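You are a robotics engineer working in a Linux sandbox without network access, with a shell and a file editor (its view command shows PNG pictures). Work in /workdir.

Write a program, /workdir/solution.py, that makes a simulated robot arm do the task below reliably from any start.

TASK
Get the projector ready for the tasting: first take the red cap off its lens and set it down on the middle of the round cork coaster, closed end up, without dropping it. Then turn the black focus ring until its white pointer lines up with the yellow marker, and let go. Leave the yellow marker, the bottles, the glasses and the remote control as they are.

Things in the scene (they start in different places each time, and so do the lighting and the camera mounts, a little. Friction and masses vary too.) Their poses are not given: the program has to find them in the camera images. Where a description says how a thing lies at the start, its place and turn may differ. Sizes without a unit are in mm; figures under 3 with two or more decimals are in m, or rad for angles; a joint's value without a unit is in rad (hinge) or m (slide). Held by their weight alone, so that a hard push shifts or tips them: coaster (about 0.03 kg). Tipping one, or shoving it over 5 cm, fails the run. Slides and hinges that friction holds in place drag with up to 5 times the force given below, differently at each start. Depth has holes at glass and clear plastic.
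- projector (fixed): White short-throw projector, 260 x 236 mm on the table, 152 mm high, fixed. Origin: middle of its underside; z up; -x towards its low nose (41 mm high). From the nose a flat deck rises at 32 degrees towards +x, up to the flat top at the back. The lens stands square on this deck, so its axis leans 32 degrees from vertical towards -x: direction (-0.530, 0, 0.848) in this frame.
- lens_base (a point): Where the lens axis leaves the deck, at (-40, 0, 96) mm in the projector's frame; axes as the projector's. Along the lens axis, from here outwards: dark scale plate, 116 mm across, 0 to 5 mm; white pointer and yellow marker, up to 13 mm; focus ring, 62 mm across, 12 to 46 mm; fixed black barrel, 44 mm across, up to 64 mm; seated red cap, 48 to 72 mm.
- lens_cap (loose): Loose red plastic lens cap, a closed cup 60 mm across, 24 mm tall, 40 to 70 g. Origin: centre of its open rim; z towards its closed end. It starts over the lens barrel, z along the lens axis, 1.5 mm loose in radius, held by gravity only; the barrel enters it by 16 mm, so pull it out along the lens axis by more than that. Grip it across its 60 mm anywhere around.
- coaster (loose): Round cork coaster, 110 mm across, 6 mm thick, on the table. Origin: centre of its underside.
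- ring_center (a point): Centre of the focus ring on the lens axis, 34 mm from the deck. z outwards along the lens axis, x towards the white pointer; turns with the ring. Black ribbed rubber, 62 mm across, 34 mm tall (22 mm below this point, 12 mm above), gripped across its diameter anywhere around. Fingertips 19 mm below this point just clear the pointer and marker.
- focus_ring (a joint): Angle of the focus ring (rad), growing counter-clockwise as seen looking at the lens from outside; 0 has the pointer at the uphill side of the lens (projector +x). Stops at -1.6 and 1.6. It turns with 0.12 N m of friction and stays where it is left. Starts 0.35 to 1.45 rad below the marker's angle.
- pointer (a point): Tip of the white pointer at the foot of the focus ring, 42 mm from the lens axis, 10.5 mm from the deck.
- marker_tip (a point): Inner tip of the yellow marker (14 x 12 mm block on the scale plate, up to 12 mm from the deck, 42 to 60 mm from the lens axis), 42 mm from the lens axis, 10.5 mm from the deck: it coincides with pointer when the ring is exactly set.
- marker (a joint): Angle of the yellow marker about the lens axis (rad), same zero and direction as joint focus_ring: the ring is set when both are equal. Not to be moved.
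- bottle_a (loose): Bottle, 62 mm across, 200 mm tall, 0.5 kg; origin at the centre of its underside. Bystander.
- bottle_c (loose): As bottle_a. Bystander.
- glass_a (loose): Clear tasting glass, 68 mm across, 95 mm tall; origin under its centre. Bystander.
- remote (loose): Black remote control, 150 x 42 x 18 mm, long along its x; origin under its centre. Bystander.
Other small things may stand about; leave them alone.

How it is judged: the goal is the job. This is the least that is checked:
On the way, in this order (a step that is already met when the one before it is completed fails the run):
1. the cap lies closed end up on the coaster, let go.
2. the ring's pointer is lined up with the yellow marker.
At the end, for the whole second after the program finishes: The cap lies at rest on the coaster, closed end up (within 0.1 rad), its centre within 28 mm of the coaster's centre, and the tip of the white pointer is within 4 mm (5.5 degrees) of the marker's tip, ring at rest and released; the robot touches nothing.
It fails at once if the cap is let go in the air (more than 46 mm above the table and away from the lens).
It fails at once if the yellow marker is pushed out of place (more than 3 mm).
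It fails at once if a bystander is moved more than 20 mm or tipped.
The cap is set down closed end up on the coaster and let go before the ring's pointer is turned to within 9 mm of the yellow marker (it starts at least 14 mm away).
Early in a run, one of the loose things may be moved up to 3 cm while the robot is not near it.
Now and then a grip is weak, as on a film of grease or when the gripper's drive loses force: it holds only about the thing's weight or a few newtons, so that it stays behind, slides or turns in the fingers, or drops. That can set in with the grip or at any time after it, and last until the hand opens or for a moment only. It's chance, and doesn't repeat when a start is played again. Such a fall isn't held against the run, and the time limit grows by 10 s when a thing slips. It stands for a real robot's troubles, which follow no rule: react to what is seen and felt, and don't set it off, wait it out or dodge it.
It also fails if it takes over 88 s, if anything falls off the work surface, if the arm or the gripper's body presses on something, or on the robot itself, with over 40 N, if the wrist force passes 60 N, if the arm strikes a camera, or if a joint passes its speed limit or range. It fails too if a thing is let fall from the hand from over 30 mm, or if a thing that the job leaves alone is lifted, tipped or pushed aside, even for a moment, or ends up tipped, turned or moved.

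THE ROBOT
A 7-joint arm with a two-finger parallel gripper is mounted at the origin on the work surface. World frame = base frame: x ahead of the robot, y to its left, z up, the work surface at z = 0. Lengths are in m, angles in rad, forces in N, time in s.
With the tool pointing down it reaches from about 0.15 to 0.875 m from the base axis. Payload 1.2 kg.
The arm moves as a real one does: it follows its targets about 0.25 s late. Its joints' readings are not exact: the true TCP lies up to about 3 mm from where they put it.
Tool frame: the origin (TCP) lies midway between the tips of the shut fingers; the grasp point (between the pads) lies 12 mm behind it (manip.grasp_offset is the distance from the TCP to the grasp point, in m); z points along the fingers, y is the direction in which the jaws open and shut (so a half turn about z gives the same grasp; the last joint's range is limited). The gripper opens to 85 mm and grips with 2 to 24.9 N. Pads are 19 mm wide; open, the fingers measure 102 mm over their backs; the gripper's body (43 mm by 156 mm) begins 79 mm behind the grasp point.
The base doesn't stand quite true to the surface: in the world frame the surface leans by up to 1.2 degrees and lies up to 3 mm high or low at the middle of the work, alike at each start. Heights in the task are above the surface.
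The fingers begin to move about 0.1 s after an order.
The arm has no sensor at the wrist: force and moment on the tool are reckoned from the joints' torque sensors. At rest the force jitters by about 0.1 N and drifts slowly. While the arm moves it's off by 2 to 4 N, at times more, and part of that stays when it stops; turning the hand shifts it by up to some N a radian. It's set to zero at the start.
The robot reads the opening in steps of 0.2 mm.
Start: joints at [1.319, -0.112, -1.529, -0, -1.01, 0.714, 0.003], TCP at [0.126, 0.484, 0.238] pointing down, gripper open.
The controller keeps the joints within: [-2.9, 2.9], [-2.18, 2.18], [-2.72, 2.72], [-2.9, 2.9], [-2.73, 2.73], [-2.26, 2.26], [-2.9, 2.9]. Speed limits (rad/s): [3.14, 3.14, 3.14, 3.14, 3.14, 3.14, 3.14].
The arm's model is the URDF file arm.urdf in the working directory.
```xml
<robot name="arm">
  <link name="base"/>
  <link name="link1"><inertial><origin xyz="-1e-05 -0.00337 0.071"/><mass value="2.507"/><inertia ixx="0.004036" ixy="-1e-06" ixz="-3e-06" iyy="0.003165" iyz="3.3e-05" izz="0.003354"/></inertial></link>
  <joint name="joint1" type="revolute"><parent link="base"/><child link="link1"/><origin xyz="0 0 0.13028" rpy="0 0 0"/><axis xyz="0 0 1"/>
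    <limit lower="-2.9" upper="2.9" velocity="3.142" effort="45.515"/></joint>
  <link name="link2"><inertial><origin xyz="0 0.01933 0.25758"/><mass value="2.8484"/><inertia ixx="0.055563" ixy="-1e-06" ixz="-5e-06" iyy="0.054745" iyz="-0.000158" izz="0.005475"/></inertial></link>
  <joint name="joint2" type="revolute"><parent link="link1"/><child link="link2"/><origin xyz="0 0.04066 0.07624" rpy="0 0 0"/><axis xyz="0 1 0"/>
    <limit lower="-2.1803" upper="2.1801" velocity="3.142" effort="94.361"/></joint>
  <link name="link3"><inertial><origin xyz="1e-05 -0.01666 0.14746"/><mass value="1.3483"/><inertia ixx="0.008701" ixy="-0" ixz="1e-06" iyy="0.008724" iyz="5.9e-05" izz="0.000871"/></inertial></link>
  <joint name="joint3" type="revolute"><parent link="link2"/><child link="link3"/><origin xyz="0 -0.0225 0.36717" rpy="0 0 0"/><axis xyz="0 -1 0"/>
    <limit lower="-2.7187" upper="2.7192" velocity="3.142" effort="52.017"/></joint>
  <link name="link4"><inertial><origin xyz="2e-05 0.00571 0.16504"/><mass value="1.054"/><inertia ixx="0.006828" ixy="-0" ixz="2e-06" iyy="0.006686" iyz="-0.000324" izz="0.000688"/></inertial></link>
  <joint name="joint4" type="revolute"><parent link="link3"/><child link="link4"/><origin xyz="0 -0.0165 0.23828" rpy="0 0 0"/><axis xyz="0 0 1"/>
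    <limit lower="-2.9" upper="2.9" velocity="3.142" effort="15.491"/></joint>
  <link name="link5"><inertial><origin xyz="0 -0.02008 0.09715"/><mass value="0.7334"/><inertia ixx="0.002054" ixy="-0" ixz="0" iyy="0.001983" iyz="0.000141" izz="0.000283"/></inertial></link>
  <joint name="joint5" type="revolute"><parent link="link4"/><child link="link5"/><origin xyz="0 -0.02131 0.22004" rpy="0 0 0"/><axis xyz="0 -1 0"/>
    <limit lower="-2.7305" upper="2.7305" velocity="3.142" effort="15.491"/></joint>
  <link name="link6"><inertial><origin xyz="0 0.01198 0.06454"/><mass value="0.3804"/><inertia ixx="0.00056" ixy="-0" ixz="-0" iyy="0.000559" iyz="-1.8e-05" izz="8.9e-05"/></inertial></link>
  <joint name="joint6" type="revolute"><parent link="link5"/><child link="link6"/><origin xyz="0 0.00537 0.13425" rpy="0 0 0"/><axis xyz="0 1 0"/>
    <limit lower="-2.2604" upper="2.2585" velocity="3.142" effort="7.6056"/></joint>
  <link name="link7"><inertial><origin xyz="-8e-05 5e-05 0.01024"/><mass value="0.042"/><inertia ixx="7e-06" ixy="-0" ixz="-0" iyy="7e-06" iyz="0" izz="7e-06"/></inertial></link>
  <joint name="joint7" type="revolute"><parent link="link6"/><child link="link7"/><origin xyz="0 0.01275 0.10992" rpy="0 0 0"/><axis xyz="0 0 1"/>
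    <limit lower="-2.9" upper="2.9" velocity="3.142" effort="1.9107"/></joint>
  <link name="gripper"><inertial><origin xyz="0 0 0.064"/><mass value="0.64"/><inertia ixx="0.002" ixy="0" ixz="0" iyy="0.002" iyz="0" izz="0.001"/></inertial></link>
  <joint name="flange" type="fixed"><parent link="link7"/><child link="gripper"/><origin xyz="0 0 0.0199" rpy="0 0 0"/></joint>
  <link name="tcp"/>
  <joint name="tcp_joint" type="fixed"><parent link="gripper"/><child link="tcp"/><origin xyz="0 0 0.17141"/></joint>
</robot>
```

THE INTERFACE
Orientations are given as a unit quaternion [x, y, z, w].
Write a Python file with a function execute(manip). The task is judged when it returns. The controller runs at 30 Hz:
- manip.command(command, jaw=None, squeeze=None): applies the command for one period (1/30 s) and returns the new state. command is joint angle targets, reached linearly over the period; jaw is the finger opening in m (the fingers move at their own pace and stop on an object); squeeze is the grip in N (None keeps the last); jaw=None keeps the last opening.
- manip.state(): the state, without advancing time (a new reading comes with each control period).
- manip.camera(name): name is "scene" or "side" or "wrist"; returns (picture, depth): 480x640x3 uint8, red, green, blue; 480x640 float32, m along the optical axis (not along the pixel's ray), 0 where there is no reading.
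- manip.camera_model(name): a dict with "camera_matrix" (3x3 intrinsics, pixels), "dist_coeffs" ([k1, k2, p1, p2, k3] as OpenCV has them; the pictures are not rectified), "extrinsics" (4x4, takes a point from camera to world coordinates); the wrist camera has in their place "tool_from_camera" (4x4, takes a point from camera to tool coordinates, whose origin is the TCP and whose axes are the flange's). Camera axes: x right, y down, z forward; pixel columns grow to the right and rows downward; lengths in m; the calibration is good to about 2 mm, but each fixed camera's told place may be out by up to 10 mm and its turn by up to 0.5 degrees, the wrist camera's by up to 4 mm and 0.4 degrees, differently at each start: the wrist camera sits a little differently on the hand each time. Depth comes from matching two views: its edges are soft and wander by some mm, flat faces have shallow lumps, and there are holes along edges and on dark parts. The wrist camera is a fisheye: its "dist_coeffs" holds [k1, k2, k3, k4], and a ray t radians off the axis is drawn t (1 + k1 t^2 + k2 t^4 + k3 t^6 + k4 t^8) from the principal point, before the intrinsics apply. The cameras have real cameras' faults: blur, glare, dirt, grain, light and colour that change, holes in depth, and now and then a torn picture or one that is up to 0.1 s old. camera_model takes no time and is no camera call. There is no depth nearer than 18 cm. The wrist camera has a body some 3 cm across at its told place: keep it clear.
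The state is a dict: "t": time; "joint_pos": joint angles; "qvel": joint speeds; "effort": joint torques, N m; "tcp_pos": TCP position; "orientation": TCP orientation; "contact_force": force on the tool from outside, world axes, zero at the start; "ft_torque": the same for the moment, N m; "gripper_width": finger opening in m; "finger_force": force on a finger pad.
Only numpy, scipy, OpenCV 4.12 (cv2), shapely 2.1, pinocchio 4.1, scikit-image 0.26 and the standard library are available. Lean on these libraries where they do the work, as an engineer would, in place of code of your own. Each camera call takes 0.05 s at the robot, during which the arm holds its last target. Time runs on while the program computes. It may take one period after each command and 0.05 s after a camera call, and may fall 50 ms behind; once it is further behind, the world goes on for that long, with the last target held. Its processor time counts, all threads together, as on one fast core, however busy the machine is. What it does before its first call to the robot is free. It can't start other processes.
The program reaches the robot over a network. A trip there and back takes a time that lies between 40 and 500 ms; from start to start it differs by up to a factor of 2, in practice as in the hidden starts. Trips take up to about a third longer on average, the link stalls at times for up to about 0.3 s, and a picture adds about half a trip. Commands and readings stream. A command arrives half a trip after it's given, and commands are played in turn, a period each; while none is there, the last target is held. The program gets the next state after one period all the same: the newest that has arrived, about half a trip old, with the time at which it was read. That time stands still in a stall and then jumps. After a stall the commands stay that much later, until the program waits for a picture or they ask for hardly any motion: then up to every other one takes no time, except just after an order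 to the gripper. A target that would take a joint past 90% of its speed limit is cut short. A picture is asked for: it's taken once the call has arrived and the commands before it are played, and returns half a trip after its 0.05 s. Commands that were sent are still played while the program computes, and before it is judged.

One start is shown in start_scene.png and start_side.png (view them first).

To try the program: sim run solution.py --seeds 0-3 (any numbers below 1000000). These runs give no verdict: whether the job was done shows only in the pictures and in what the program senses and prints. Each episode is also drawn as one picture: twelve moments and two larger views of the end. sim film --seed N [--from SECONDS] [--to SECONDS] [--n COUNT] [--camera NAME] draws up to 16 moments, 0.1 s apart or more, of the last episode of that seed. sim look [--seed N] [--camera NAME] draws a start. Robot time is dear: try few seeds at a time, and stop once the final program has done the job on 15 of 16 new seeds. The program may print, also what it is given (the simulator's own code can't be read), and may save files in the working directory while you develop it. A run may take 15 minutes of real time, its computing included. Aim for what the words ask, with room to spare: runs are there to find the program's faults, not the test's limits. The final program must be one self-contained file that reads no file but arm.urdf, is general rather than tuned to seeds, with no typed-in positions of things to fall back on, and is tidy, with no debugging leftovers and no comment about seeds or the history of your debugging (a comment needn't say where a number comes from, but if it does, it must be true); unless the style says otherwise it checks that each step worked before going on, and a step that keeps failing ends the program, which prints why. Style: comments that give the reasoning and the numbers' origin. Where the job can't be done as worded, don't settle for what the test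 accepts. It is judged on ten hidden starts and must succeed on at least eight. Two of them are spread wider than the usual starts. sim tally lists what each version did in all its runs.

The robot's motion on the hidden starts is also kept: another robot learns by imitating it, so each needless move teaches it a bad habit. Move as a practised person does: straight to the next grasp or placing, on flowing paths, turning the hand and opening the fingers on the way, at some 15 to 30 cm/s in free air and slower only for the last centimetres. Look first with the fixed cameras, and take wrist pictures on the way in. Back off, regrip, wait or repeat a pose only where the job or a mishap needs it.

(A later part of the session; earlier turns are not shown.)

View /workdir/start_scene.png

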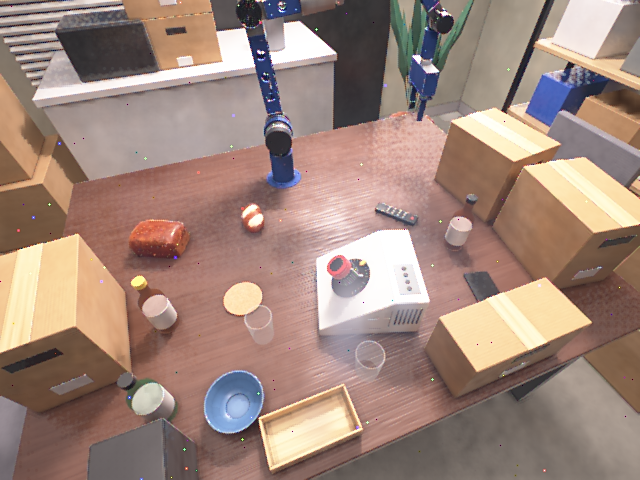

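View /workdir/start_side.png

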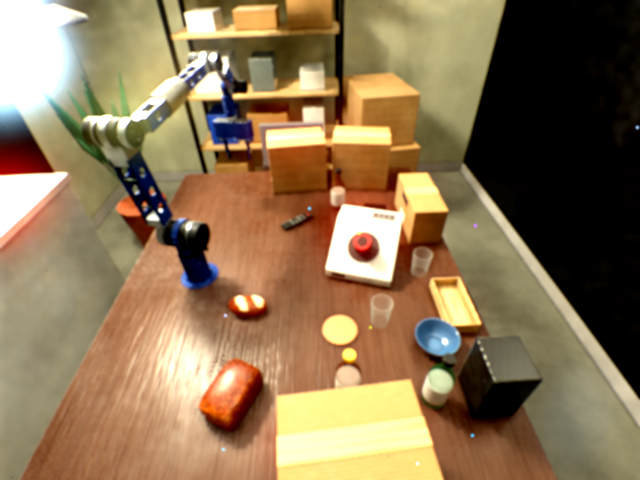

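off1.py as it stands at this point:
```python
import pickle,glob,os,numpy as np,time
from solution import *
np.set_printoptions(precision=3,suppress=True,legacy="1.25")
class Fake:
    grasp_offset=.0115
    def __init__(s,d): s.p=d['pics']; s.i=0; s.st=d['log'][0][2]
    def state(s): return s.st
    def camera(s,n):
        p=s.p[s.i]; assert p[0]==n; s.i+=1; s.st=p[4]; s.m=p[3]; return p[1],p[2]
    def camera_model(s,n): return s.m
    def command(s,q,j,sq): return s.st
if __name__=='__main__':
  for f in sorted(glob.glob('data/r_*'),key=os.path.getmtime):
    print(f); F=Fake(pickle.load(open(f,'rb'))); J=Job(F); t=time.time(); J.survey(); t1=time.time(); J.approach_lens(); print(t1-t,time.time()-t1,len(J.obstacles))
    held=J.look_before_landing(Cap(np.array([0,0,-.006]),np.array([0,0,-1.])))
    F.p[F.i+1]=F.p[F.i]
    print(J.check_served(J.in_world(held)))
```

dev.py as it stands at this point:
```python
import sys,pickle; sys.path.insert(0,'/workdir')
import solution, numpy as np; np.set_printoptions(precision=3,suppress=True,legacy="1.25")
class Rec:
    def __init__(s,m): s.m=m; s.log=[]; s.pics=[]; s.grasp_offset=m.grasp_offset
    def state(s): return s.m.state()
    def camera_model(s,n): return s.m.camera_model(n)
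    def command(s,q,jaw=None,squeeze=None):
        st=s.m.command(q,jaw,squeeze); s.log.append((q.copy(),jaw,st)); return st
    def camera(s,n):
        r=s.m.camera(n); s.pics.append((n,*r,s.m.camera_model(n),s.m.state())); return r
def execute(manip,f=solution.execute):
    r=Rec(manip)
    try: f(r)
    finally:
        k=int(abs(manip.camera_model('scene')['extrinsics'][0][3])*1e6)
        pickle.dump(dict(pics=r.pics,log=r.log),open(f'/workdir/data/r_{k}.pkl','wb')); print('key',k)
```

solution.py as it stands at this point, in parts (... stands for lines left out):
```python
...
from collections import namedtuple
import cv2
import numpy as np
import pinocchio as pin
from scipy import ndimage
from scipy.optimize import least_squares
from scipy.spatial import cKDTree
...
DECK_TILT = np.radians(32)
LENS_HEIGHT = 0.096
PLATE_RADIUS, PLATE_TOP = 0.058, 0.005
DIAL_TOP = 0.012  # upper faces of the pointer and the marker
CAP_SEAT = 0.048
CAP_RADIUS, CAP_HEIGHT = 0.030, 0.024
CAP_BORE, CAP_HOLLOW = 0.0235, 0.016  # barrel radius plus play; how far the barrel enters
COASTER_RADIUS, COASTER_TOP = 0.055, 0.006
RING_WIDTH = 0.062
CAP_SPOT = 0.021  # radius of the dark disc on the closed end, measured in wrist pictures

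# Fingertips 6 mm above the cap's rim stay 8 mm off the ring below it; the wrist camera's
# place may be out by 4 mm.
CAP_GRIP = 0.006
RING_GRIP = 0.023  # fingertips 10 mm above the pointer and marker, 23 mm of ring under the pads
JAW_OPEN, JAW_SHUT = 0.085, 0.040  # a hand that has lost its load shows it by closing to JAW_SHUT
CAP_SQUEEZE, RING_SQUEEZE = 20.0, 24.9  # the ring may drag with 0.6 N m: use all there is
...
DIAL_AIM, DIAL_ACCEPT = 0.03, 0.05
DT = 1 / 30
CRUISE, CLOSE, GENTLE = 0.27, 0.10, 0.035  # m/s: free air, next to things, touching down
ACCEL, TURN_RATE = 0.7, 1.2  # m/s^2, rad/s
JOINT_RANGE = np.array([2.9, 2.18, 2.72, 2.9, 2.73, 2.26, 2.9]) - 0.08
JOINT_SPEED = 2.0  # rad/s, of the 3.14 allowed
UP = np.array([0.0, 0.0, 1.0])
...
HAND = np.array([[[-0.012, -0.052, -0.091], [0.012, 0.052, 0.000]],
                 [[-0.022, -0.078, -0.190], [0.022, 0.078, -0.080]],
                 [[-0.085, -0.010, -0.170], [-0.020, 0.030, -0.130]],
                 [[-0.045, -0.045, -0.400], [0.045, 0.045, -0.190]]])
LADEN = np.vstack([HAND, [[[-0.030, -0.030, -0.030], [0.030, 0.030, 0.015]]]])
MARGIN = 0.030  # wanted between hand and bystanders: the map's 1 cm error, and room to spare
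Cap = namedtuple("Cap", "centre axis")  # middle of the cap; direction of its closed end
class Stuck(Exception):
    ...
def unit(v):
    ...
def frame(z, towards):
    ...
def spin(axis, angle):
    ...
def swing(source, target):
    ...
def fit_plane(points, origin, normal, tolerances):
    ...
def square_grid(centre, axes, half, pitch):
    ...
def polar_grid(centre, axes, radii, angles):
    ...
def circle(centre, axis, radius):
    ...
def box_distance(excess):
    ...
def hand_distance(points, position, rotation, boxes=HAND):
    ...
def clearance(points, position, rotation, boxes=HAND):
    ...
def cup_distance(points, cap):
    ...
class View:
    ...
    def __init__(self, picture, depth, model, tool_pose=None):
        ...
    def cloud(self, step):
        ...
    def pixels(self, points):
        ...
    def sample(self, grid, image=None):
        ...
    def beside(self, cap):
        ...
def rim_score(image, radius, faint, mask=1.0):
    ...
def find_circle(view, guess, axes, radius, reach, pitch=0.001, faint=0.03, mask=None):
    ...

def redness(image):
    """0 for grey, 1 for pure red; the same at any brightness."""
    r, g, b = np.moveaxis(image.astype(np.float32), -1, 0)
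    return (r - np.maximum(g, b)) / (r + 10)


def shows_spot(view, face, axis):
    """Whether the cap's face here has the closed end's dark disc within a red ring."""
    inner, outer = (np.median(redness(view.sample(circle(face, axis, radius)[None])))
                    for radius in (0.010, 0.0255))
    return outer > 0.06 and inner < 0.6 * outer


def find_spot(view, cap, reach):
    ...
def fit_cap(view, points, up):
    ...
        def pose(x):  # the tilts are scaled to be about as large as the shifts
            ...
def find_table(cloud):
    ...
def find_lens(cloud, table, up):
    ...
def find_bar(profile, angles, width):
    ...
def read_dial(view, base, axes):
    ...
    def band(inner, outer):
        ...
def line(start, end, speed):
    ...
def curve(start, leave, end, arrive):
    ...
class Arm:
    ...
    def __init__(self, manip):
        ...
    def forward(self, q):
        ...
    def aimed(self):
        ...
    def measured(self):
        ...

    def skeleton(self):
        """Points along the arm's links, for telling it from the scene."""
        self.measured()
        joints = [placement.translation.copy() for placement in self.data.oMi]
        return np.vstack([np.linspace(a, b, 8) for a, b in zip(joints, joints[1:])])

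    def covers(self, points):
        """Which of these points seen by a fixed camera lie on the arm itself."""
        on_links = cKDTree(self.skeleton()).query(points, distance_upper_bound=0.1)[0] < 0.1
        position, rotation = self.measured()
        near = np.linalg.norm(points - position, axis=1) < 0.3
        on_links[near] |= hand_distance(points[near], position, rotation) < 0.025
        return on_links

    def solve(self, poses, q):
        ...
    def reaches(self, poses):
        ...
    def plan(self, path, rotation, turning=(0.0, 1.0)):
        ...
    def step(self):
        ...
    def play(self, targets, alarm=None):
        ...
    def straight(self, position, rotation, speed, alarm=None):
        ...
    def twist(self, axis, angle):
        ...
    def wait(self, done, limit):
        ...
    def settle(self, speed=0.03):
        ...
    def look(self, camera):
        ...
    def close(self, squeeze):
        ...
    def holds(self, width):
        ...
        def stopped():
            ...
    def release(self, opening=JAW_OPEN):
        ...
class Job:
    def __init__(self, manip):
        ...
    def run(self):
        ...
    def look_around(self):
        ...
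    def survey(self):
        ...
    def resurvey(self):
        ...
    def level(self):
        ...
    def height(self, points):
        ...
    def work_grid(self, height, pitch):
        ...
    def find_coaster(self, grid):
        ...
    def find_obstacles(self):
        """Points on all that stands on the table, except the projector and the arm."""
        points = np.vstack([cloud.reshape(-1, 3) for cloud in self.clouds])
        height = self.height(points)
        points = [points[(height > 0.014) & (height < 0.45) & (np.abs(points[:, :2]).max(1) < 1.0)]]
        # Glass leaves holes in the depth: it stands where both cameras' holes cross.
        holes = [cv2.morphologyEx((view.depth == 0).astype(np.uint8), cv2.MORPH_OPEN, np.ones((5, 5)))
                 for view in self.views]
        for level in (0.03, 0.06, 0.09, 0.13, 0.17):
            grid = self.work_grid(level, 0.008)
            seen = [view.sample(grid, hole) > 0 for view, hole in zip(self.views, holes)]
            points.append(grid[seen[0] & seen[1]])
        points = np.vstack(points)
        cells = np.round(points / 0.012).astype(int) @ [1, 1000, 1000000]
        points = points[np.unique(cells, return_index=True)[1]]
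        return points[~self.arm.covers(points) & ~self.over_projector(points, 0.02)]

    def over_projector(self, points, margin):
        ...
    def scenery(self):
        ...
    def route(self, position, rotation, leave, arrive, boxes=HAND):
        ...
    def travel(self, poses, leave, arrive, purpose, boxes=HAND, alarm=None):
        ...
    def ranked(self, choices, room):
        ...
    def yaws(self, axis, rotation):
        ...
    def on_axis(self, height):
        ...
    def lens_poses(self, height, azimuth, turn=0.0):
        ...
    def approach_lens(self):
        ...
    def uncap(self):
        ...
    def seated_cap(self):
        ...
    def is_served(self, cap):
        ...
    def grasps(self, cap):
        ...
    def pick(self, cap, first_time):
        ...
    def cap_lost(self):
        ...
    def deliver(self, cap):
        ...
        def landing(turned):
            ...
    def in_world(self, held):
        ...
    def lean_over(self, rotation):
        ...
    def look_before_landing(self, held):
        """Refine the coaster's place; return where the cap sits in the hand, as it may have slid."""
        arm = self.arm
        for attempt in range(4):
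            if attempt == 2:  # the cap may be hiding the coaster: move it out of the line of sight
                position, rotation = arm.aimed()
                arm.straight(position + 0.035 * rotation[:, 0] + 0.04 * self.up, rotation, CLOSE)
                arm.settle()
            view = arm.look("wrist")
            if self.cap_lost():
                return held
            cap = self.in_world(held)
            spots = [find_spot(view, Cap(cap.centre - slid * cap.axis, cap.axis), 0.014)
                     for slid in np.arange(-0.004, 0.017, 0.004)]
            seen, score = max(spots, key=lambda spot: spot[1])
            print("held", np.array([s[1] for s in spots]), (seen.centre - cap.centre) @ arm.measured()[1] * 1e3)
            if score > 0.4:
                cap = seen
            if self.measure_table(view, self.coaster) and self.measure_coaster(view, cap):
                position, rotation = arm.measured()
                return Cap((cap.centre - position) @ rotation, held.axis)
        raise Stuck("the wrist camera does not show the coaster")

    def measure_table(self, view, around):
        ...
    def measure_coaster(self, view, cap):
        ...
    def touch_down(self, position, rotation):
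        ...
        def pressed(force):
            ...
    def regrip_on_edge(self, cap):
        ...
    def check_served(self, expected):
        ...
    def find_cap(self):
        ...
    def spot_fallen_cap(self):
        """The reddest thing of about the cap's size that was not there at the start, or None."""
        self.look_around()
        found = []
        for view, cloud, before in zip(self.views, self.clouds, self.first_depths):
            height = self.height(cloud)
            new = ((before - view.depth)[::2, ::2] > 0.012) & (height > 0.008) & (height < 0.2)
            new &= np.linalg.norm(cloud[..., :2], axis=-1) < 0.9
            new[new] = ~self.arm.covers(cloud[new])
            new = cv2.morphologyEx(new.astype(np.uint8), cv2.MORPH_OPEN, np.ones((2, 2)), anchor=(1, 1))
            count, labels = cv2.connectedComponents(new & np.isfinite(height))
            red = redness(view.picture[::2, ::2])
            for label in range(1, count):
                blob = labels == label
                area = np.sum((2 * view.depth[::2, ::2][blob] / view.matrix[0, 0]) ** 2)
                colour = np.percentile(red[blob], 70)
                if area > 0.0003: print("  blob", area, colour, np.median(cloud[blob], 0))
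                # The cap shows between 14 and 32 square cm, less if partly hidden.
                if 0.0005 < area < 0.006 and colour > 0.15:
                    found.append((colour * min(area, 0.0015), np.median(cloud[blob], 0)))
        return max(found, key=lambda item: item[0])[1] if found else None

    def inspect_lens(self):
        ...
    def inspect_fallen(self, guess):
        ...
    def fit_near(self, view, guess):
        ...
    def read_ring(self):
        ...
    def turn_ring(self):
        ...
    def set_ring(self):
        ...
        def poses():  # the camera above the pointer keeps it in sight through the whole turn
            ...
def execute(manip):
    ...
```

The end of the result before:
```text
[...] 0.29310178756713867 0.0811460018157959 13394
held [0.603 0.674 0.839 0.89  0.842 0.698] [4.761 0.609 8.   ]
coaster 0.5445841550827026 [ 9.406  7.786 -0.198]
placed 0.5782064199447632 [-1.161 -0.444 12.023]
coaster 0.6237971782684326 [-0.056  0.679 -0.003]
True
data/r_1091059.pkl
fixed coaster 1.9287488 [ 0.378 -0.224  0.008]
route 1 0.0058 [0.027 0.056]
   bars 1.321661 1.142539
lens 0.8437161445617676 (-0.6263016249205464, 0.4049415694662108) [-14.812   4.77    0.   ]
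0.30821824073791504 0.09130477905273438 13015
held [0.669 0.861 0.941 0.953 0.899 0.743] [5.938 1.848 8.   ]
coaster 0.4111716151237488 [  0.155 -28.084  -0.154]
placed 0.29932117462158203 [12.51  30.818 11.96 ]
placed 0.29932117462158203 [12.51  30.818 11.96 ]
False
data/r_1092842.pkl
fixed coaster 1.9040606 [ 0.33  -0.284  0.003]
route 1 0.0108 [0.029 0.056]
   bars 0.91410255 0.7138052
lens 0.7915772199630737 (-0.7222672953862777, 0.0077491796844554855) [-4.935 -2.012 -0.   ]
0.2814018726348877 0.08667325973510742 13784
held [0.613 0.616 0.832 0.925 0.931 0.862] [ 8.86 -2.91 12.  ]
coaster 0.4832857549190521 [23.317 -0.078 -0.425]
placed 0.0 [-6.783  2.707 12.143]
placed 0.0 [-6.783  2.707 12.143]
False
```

```bash
cd /workdir; cat > ed.py <<'E'
class Ed:
    def __enter__(s): s.s=open('solution.py').read(); return s
    def __exit__(s,t,*a):
        if t is None: open('solution.py','w').write(s.s)
    def rep(s,a,b):
        assert s.s.count(a)==1,(s.s.count(a),a); s.s=s.s.replace(a,b)
    def between(s,a,b,new):
        i=s.s.index(a); j=s.s.index(b,i); s.s=s.s[:i]+new+s.s[j:]
E
python3 - <<'E'
from ed import Ed
with Ed() as e:
    e.rep('CAP_SPOT = 0.021','CAP_SPOT = 0.020')
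    e.between('    """0 for grey','def shows_spot','''    """0 for grey, 1 for pure red, at any brightness. Blue is left out: glare is often bluish."""
    red, green = image[..., 0].astype(np.float32), image[..., 1]
    return (red - green) / (red + 10)


''')
    e.rep('for slid in np.arange(-0.004, 0.017, 0.004)]','for slid in (0.0, 0.007, 0.014)]')
    e.rep('''            seen, score = max(spots, key=lambda spot: spot[1])
''','''            # The disc's size tells its distance only coarsely, so "not slid" gets a head start.
            seen, score = spots[np.argmax([spot[1] for spot in spots] + np.array([0.04, 0, 0]))]
''')
    e.rep('''        points = np.vstack([cloud.reshape(-1, 3) for cloud in self.clouds])
''','''        # Depth is smeared across outlines, which would leave ghost points in the air.
        steady = [cv2.morphologyEx(view.depth, cv2.MORPH_GRADIENT, np.ones((3, 3)))[::2, ::2] < 0.03
                  for view in self.views]
        points = np.vstack([cloud[keep] for cloud, keep in zip(self.clouds, steady)])
''')
    e.rep('def covers(self, points):','def covers(self, points, margin):')
    e.rep('position, rotation) < 0.025','position, rotation) < margin')
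    e.rep('self.arm.covers(points)','self.arm.covers(points, 0.045)')
    e.rep('self.arm.covers(cloud[new])','self.arm.covers(cloud[new], 0.02)')
E
python3 off1.py | grep -E "held|placed|route|True|False"; sim run dev.py --seeds 4-5;  sim run dev.py --seeds 10-11
```

```text
route 1 0.03 [0.06  0.056]
held [0.967 0.844 0.484] [ 0.607  2.514 -0.   ]
placed 0.9688700437545776 [ 0.148  2.571 12.003]
True
route 1 0.03 [0.06  0.056]
held [0.802 0.583 0.408] [ 1.109 -1.165 -0.   ]
placed 0.2902873754501343 [ 2.612  2.026 11.953]
placed 0.2902873754501343 [ 2.612  2.026 11.953]
False
route 1 0.03 [0.06  0.056]
held [0.982 0.894 0.505] [ 1.786 -0.603 -0.   ]
placed 0.9674314260482788 [ 1.409 -2.818 11.964]
True
route 1 0.03 [0.06  0.056]
held [0.968 0.951 0.775] [ 1.285 -0.037 -0.   ]
placed 0.9857505559921265 [ 1.046 -1.703 11.995]
True
route 1 0.03 [0.06  0.056]
held [0.966 0.93  0.695] [-0.06  -0.009  0.   ]
placed 0.0 [-3.981 17.184 12.141]
placed 0.0 [-3.981 17.184 12.141]
False
route 1 0.03 [0.06  0.056]
held [0.947 0.842 0.465] [ 1.066 -1.22   0.   ]
placed 0.9626781344413757 [ 1.164 -1.575 11.985]
True
route 1 0.03 [0.06  0.056]
held [0.953 0.886 0.78 ] [ 1.709 -1.13   0.   ]
placed 0.0 [34.158 -1.99  11.397]
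placed 0.0 [34.158 -1.99  11.397]
False
route 1 0.03 [0.06  0.056]
held [0.984 0.917 0.556] [1.851 1.136 0.   ]
placed 0.9626400470733643 [-0.543 -1.532 12.012]
True
route 1 0.03 [0.06  0.056]
held [0.883 0.789 0.452] [0.719 1.169 0.   ]
placed 0.8095641136169434 [-1.069 -0.7   12.023]
True
route 1 0.03 [0.06  0.056]
held [0.959 0.834 0.602] [ 1.805  2.388 -0.   ]
placed 0.2930447459220886 [13.998 31.079 11.936]
placed 0.2930447459220886 [13.998 31.079 11.936]
False
route 1 0.03 [0.06  0.056]
held [0.909 0.916 0.658] [ 2.901 -1.684  0.   ]
placed 0.39106160402297974 [-1.448 -1.898 12.016]
True
seed 4: ran (7.87 s, 0.23 s of it while the program computed)
  peaks (forces smoothed over 0.04 s; joint_speed as a share of its limit): {'wrist_N': 6.81, 'joint_speed': 0.31}
  printed:
    fixed coaster 1.7264206 [ 0.47  -0.208  0.007]
    route 1 0.03 [0.06  0.056]
       bars 1.286771 1.2060966
    lens 0.8987827301025391 (-0.5472708800173294, 0.3061309751875865) [ 0.175 -1.035 -0.   ]
    fixed coaster 1.6847472 [ 0.49  -0.216  0.007]
    Stopped: there is no clear way to the coaster
    key 1103708
seed 5: ran (22.67 s, 0.19 s of it while the program computed)
  peaks (forces smoothed over 0.04 s; joint_speed as a share of its limit): {'wrist_N': 8.11, 'joint_speed': 0.37}
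  printed:
    fixed coaster 1.7179406 [ 0.478 -0.264  0.01 ]
    route 1 0.03 [0.06  0.056]
       bars 1.0686173 0.9960618
    lens 0.8680441379547119 (-0.6363854627653648, 0.30449776914936566) [-0.813  8.006  0.   ]
    fixed coaster 1.5343633 [ 0.454 -0.252  0.01 ]
    route 1 0.0094 [0.015 0.06 ]
    held [0.954 0.891 0.781] [ 1.245 -1.163  0.   ]
    coaster 0.5111541748046875 [-4.208  1.315  0.076]
    touch 0.005 [ 0.117  0.085 -0.34 ] 2.5124292081016937
    placed 0.9698596000671387 [ 0.27   0.285 11.997]
    coaster 0.7423173785209656 [-0.004 -0.036  0.   ]
    route 1 0.0074 [0.06  0.024]
       bars 1.1749601 0.9969485
    dial 18.18 0.6805511713027954 (0.26946190880720444, 0.30284910116254865) [1.082 0.898 5.   ]
       bars 1.1376197 1.0074222
    dial 19.39 0.6806747913360596 (0.3034134580476198, 0.30312178882356966) [1.087 0.952 5.   ]
       bars 1.093936 0.9831457
    dial 21.30 0.9520222544670105 (0.30881594950904284, 0.30713730693513) [1.111 0.994 5.   ]
    key 1096215
seed 4 drawn, picture: /workdir/pics/film_23_4.png
seed 5 drawn, picture: /workdir/pics/film_23_5.png
2 run
seed 10: ran (7.62 s, 0.21 s of it while the program computed)
  peaks (forces smoothed over 0.04 s; joint_speed as a share of its limit): {'wrist_N': 1.94, 'joint_speed': 0.37}
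  printed:
    fixed coaster 1.9287488 [ 0.378 -0.224  0.008]
    route 1 0.03 [0.06  0.056]
       bars 1.3210397 1.140615
    lens 0.8454816341400146 (-0.6271761088037957, 0.40566920684138263) [-14.82    4.786  -0.   ]
    fixed coaster 1.9308393 [ 0.382 -0.244  0.008]
    Stopped: there is no clear way to the coaster
    key 1091059
seed 11: ran (19.42 s, 0.15 s of it while the program computed)
  peaks (forces smoothed over 0.04 s; joint_speed as a share of its limit): {'wrist_N': 7.58, 'joint_speed': 0.38}
  printed:
    fixed coaster 1.7264234 [ 0.398 -0.204  0.009]
    route 1 0.03 [0.06  0.056]
       bars 0.7323561 1.0677712
    lens 0.8232135772705078 (-0.5467101618642964, 0.46474804204133396) [-0.954  3.915  0.   ]
    fixed coaster 1.7357484 [ 0.39 -0.18  0.01]
    route 1 0.0087 [0.015 0.045]
    held [0.94  0.808 0.517] [ 1.835 -1.239 -0.   ]
    coaster 0.40263980627059937 [-1.995 -0.201  0.035]
    touch 0.005 [ 0.047  0.037 -0.031] 3.9543020930040385
    placed 0.9249176979064941 [ 1.098 -0.304 11.982]
    coaster 0.5527153015136719 [ 1.858  0.235 -0.033]
    route 1 0.0099 [0.031 0.024]
       bars 0.8156438 0.95658827
    dial 16.29 0.6140955686569214 (0.4784147915577017, 0.4738799452008384) [ 1.953 -0.944  5.   ]
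       bars 0.9394331 1.0803623
    dial 18.05 0.9423502683639526 (0.4831258589244321, 0.47435049470942175) [ 1.877 -1.015  5.   ]
    key 1081946
seed 10 drawn, picture: /workdir/pics/film_25_10.png
seed 11 drawn, picture: /workdir/pics/film_25_11.png
2 run
```

```bash
cd /workdir; cat > off2.py <<'E'
from off1 import *
import sys
ims=[]
for k in sys.argv[1:]:
    F=Fake(pickle.load(open(f'data/r_{k}.pkl','rb'))); J=Job(F); J.survey(); J.approach_lens(); J.resurvey()
    P=J.scenery(); h=J.height(P); im=np.zeros((800,640,3),np.uint8)
    for i in np.argsort(h):
        c=cv2.applyColorMap(np.uint8([[np.clip(h[i]/.25*255,0,255)]]),cv2.COLORMAP_TURBO)[0,0]
        cv2.circle(im,(int(P[i,0]*640),int(420-P[i,1]*640)),2,tuple(map(int,c)),-1)
    cv2.circle(im,(int(J.coaster[0]*640),int(420-J.coaster[1]*640)),35,(255,255,255)); ims.append(im)
F=Fake(pickle.load(open('data/r_1088248.pkl','rb')))
ims.append(cv2.resize(F.p[4][1][150:400,240:440,::-1],(640,800)))
cv2.imwrite('m.png',np.hstack(ims))
E
python3 off2.py 1103708 1091059 >/dev/null
```

View /workdir/m.png

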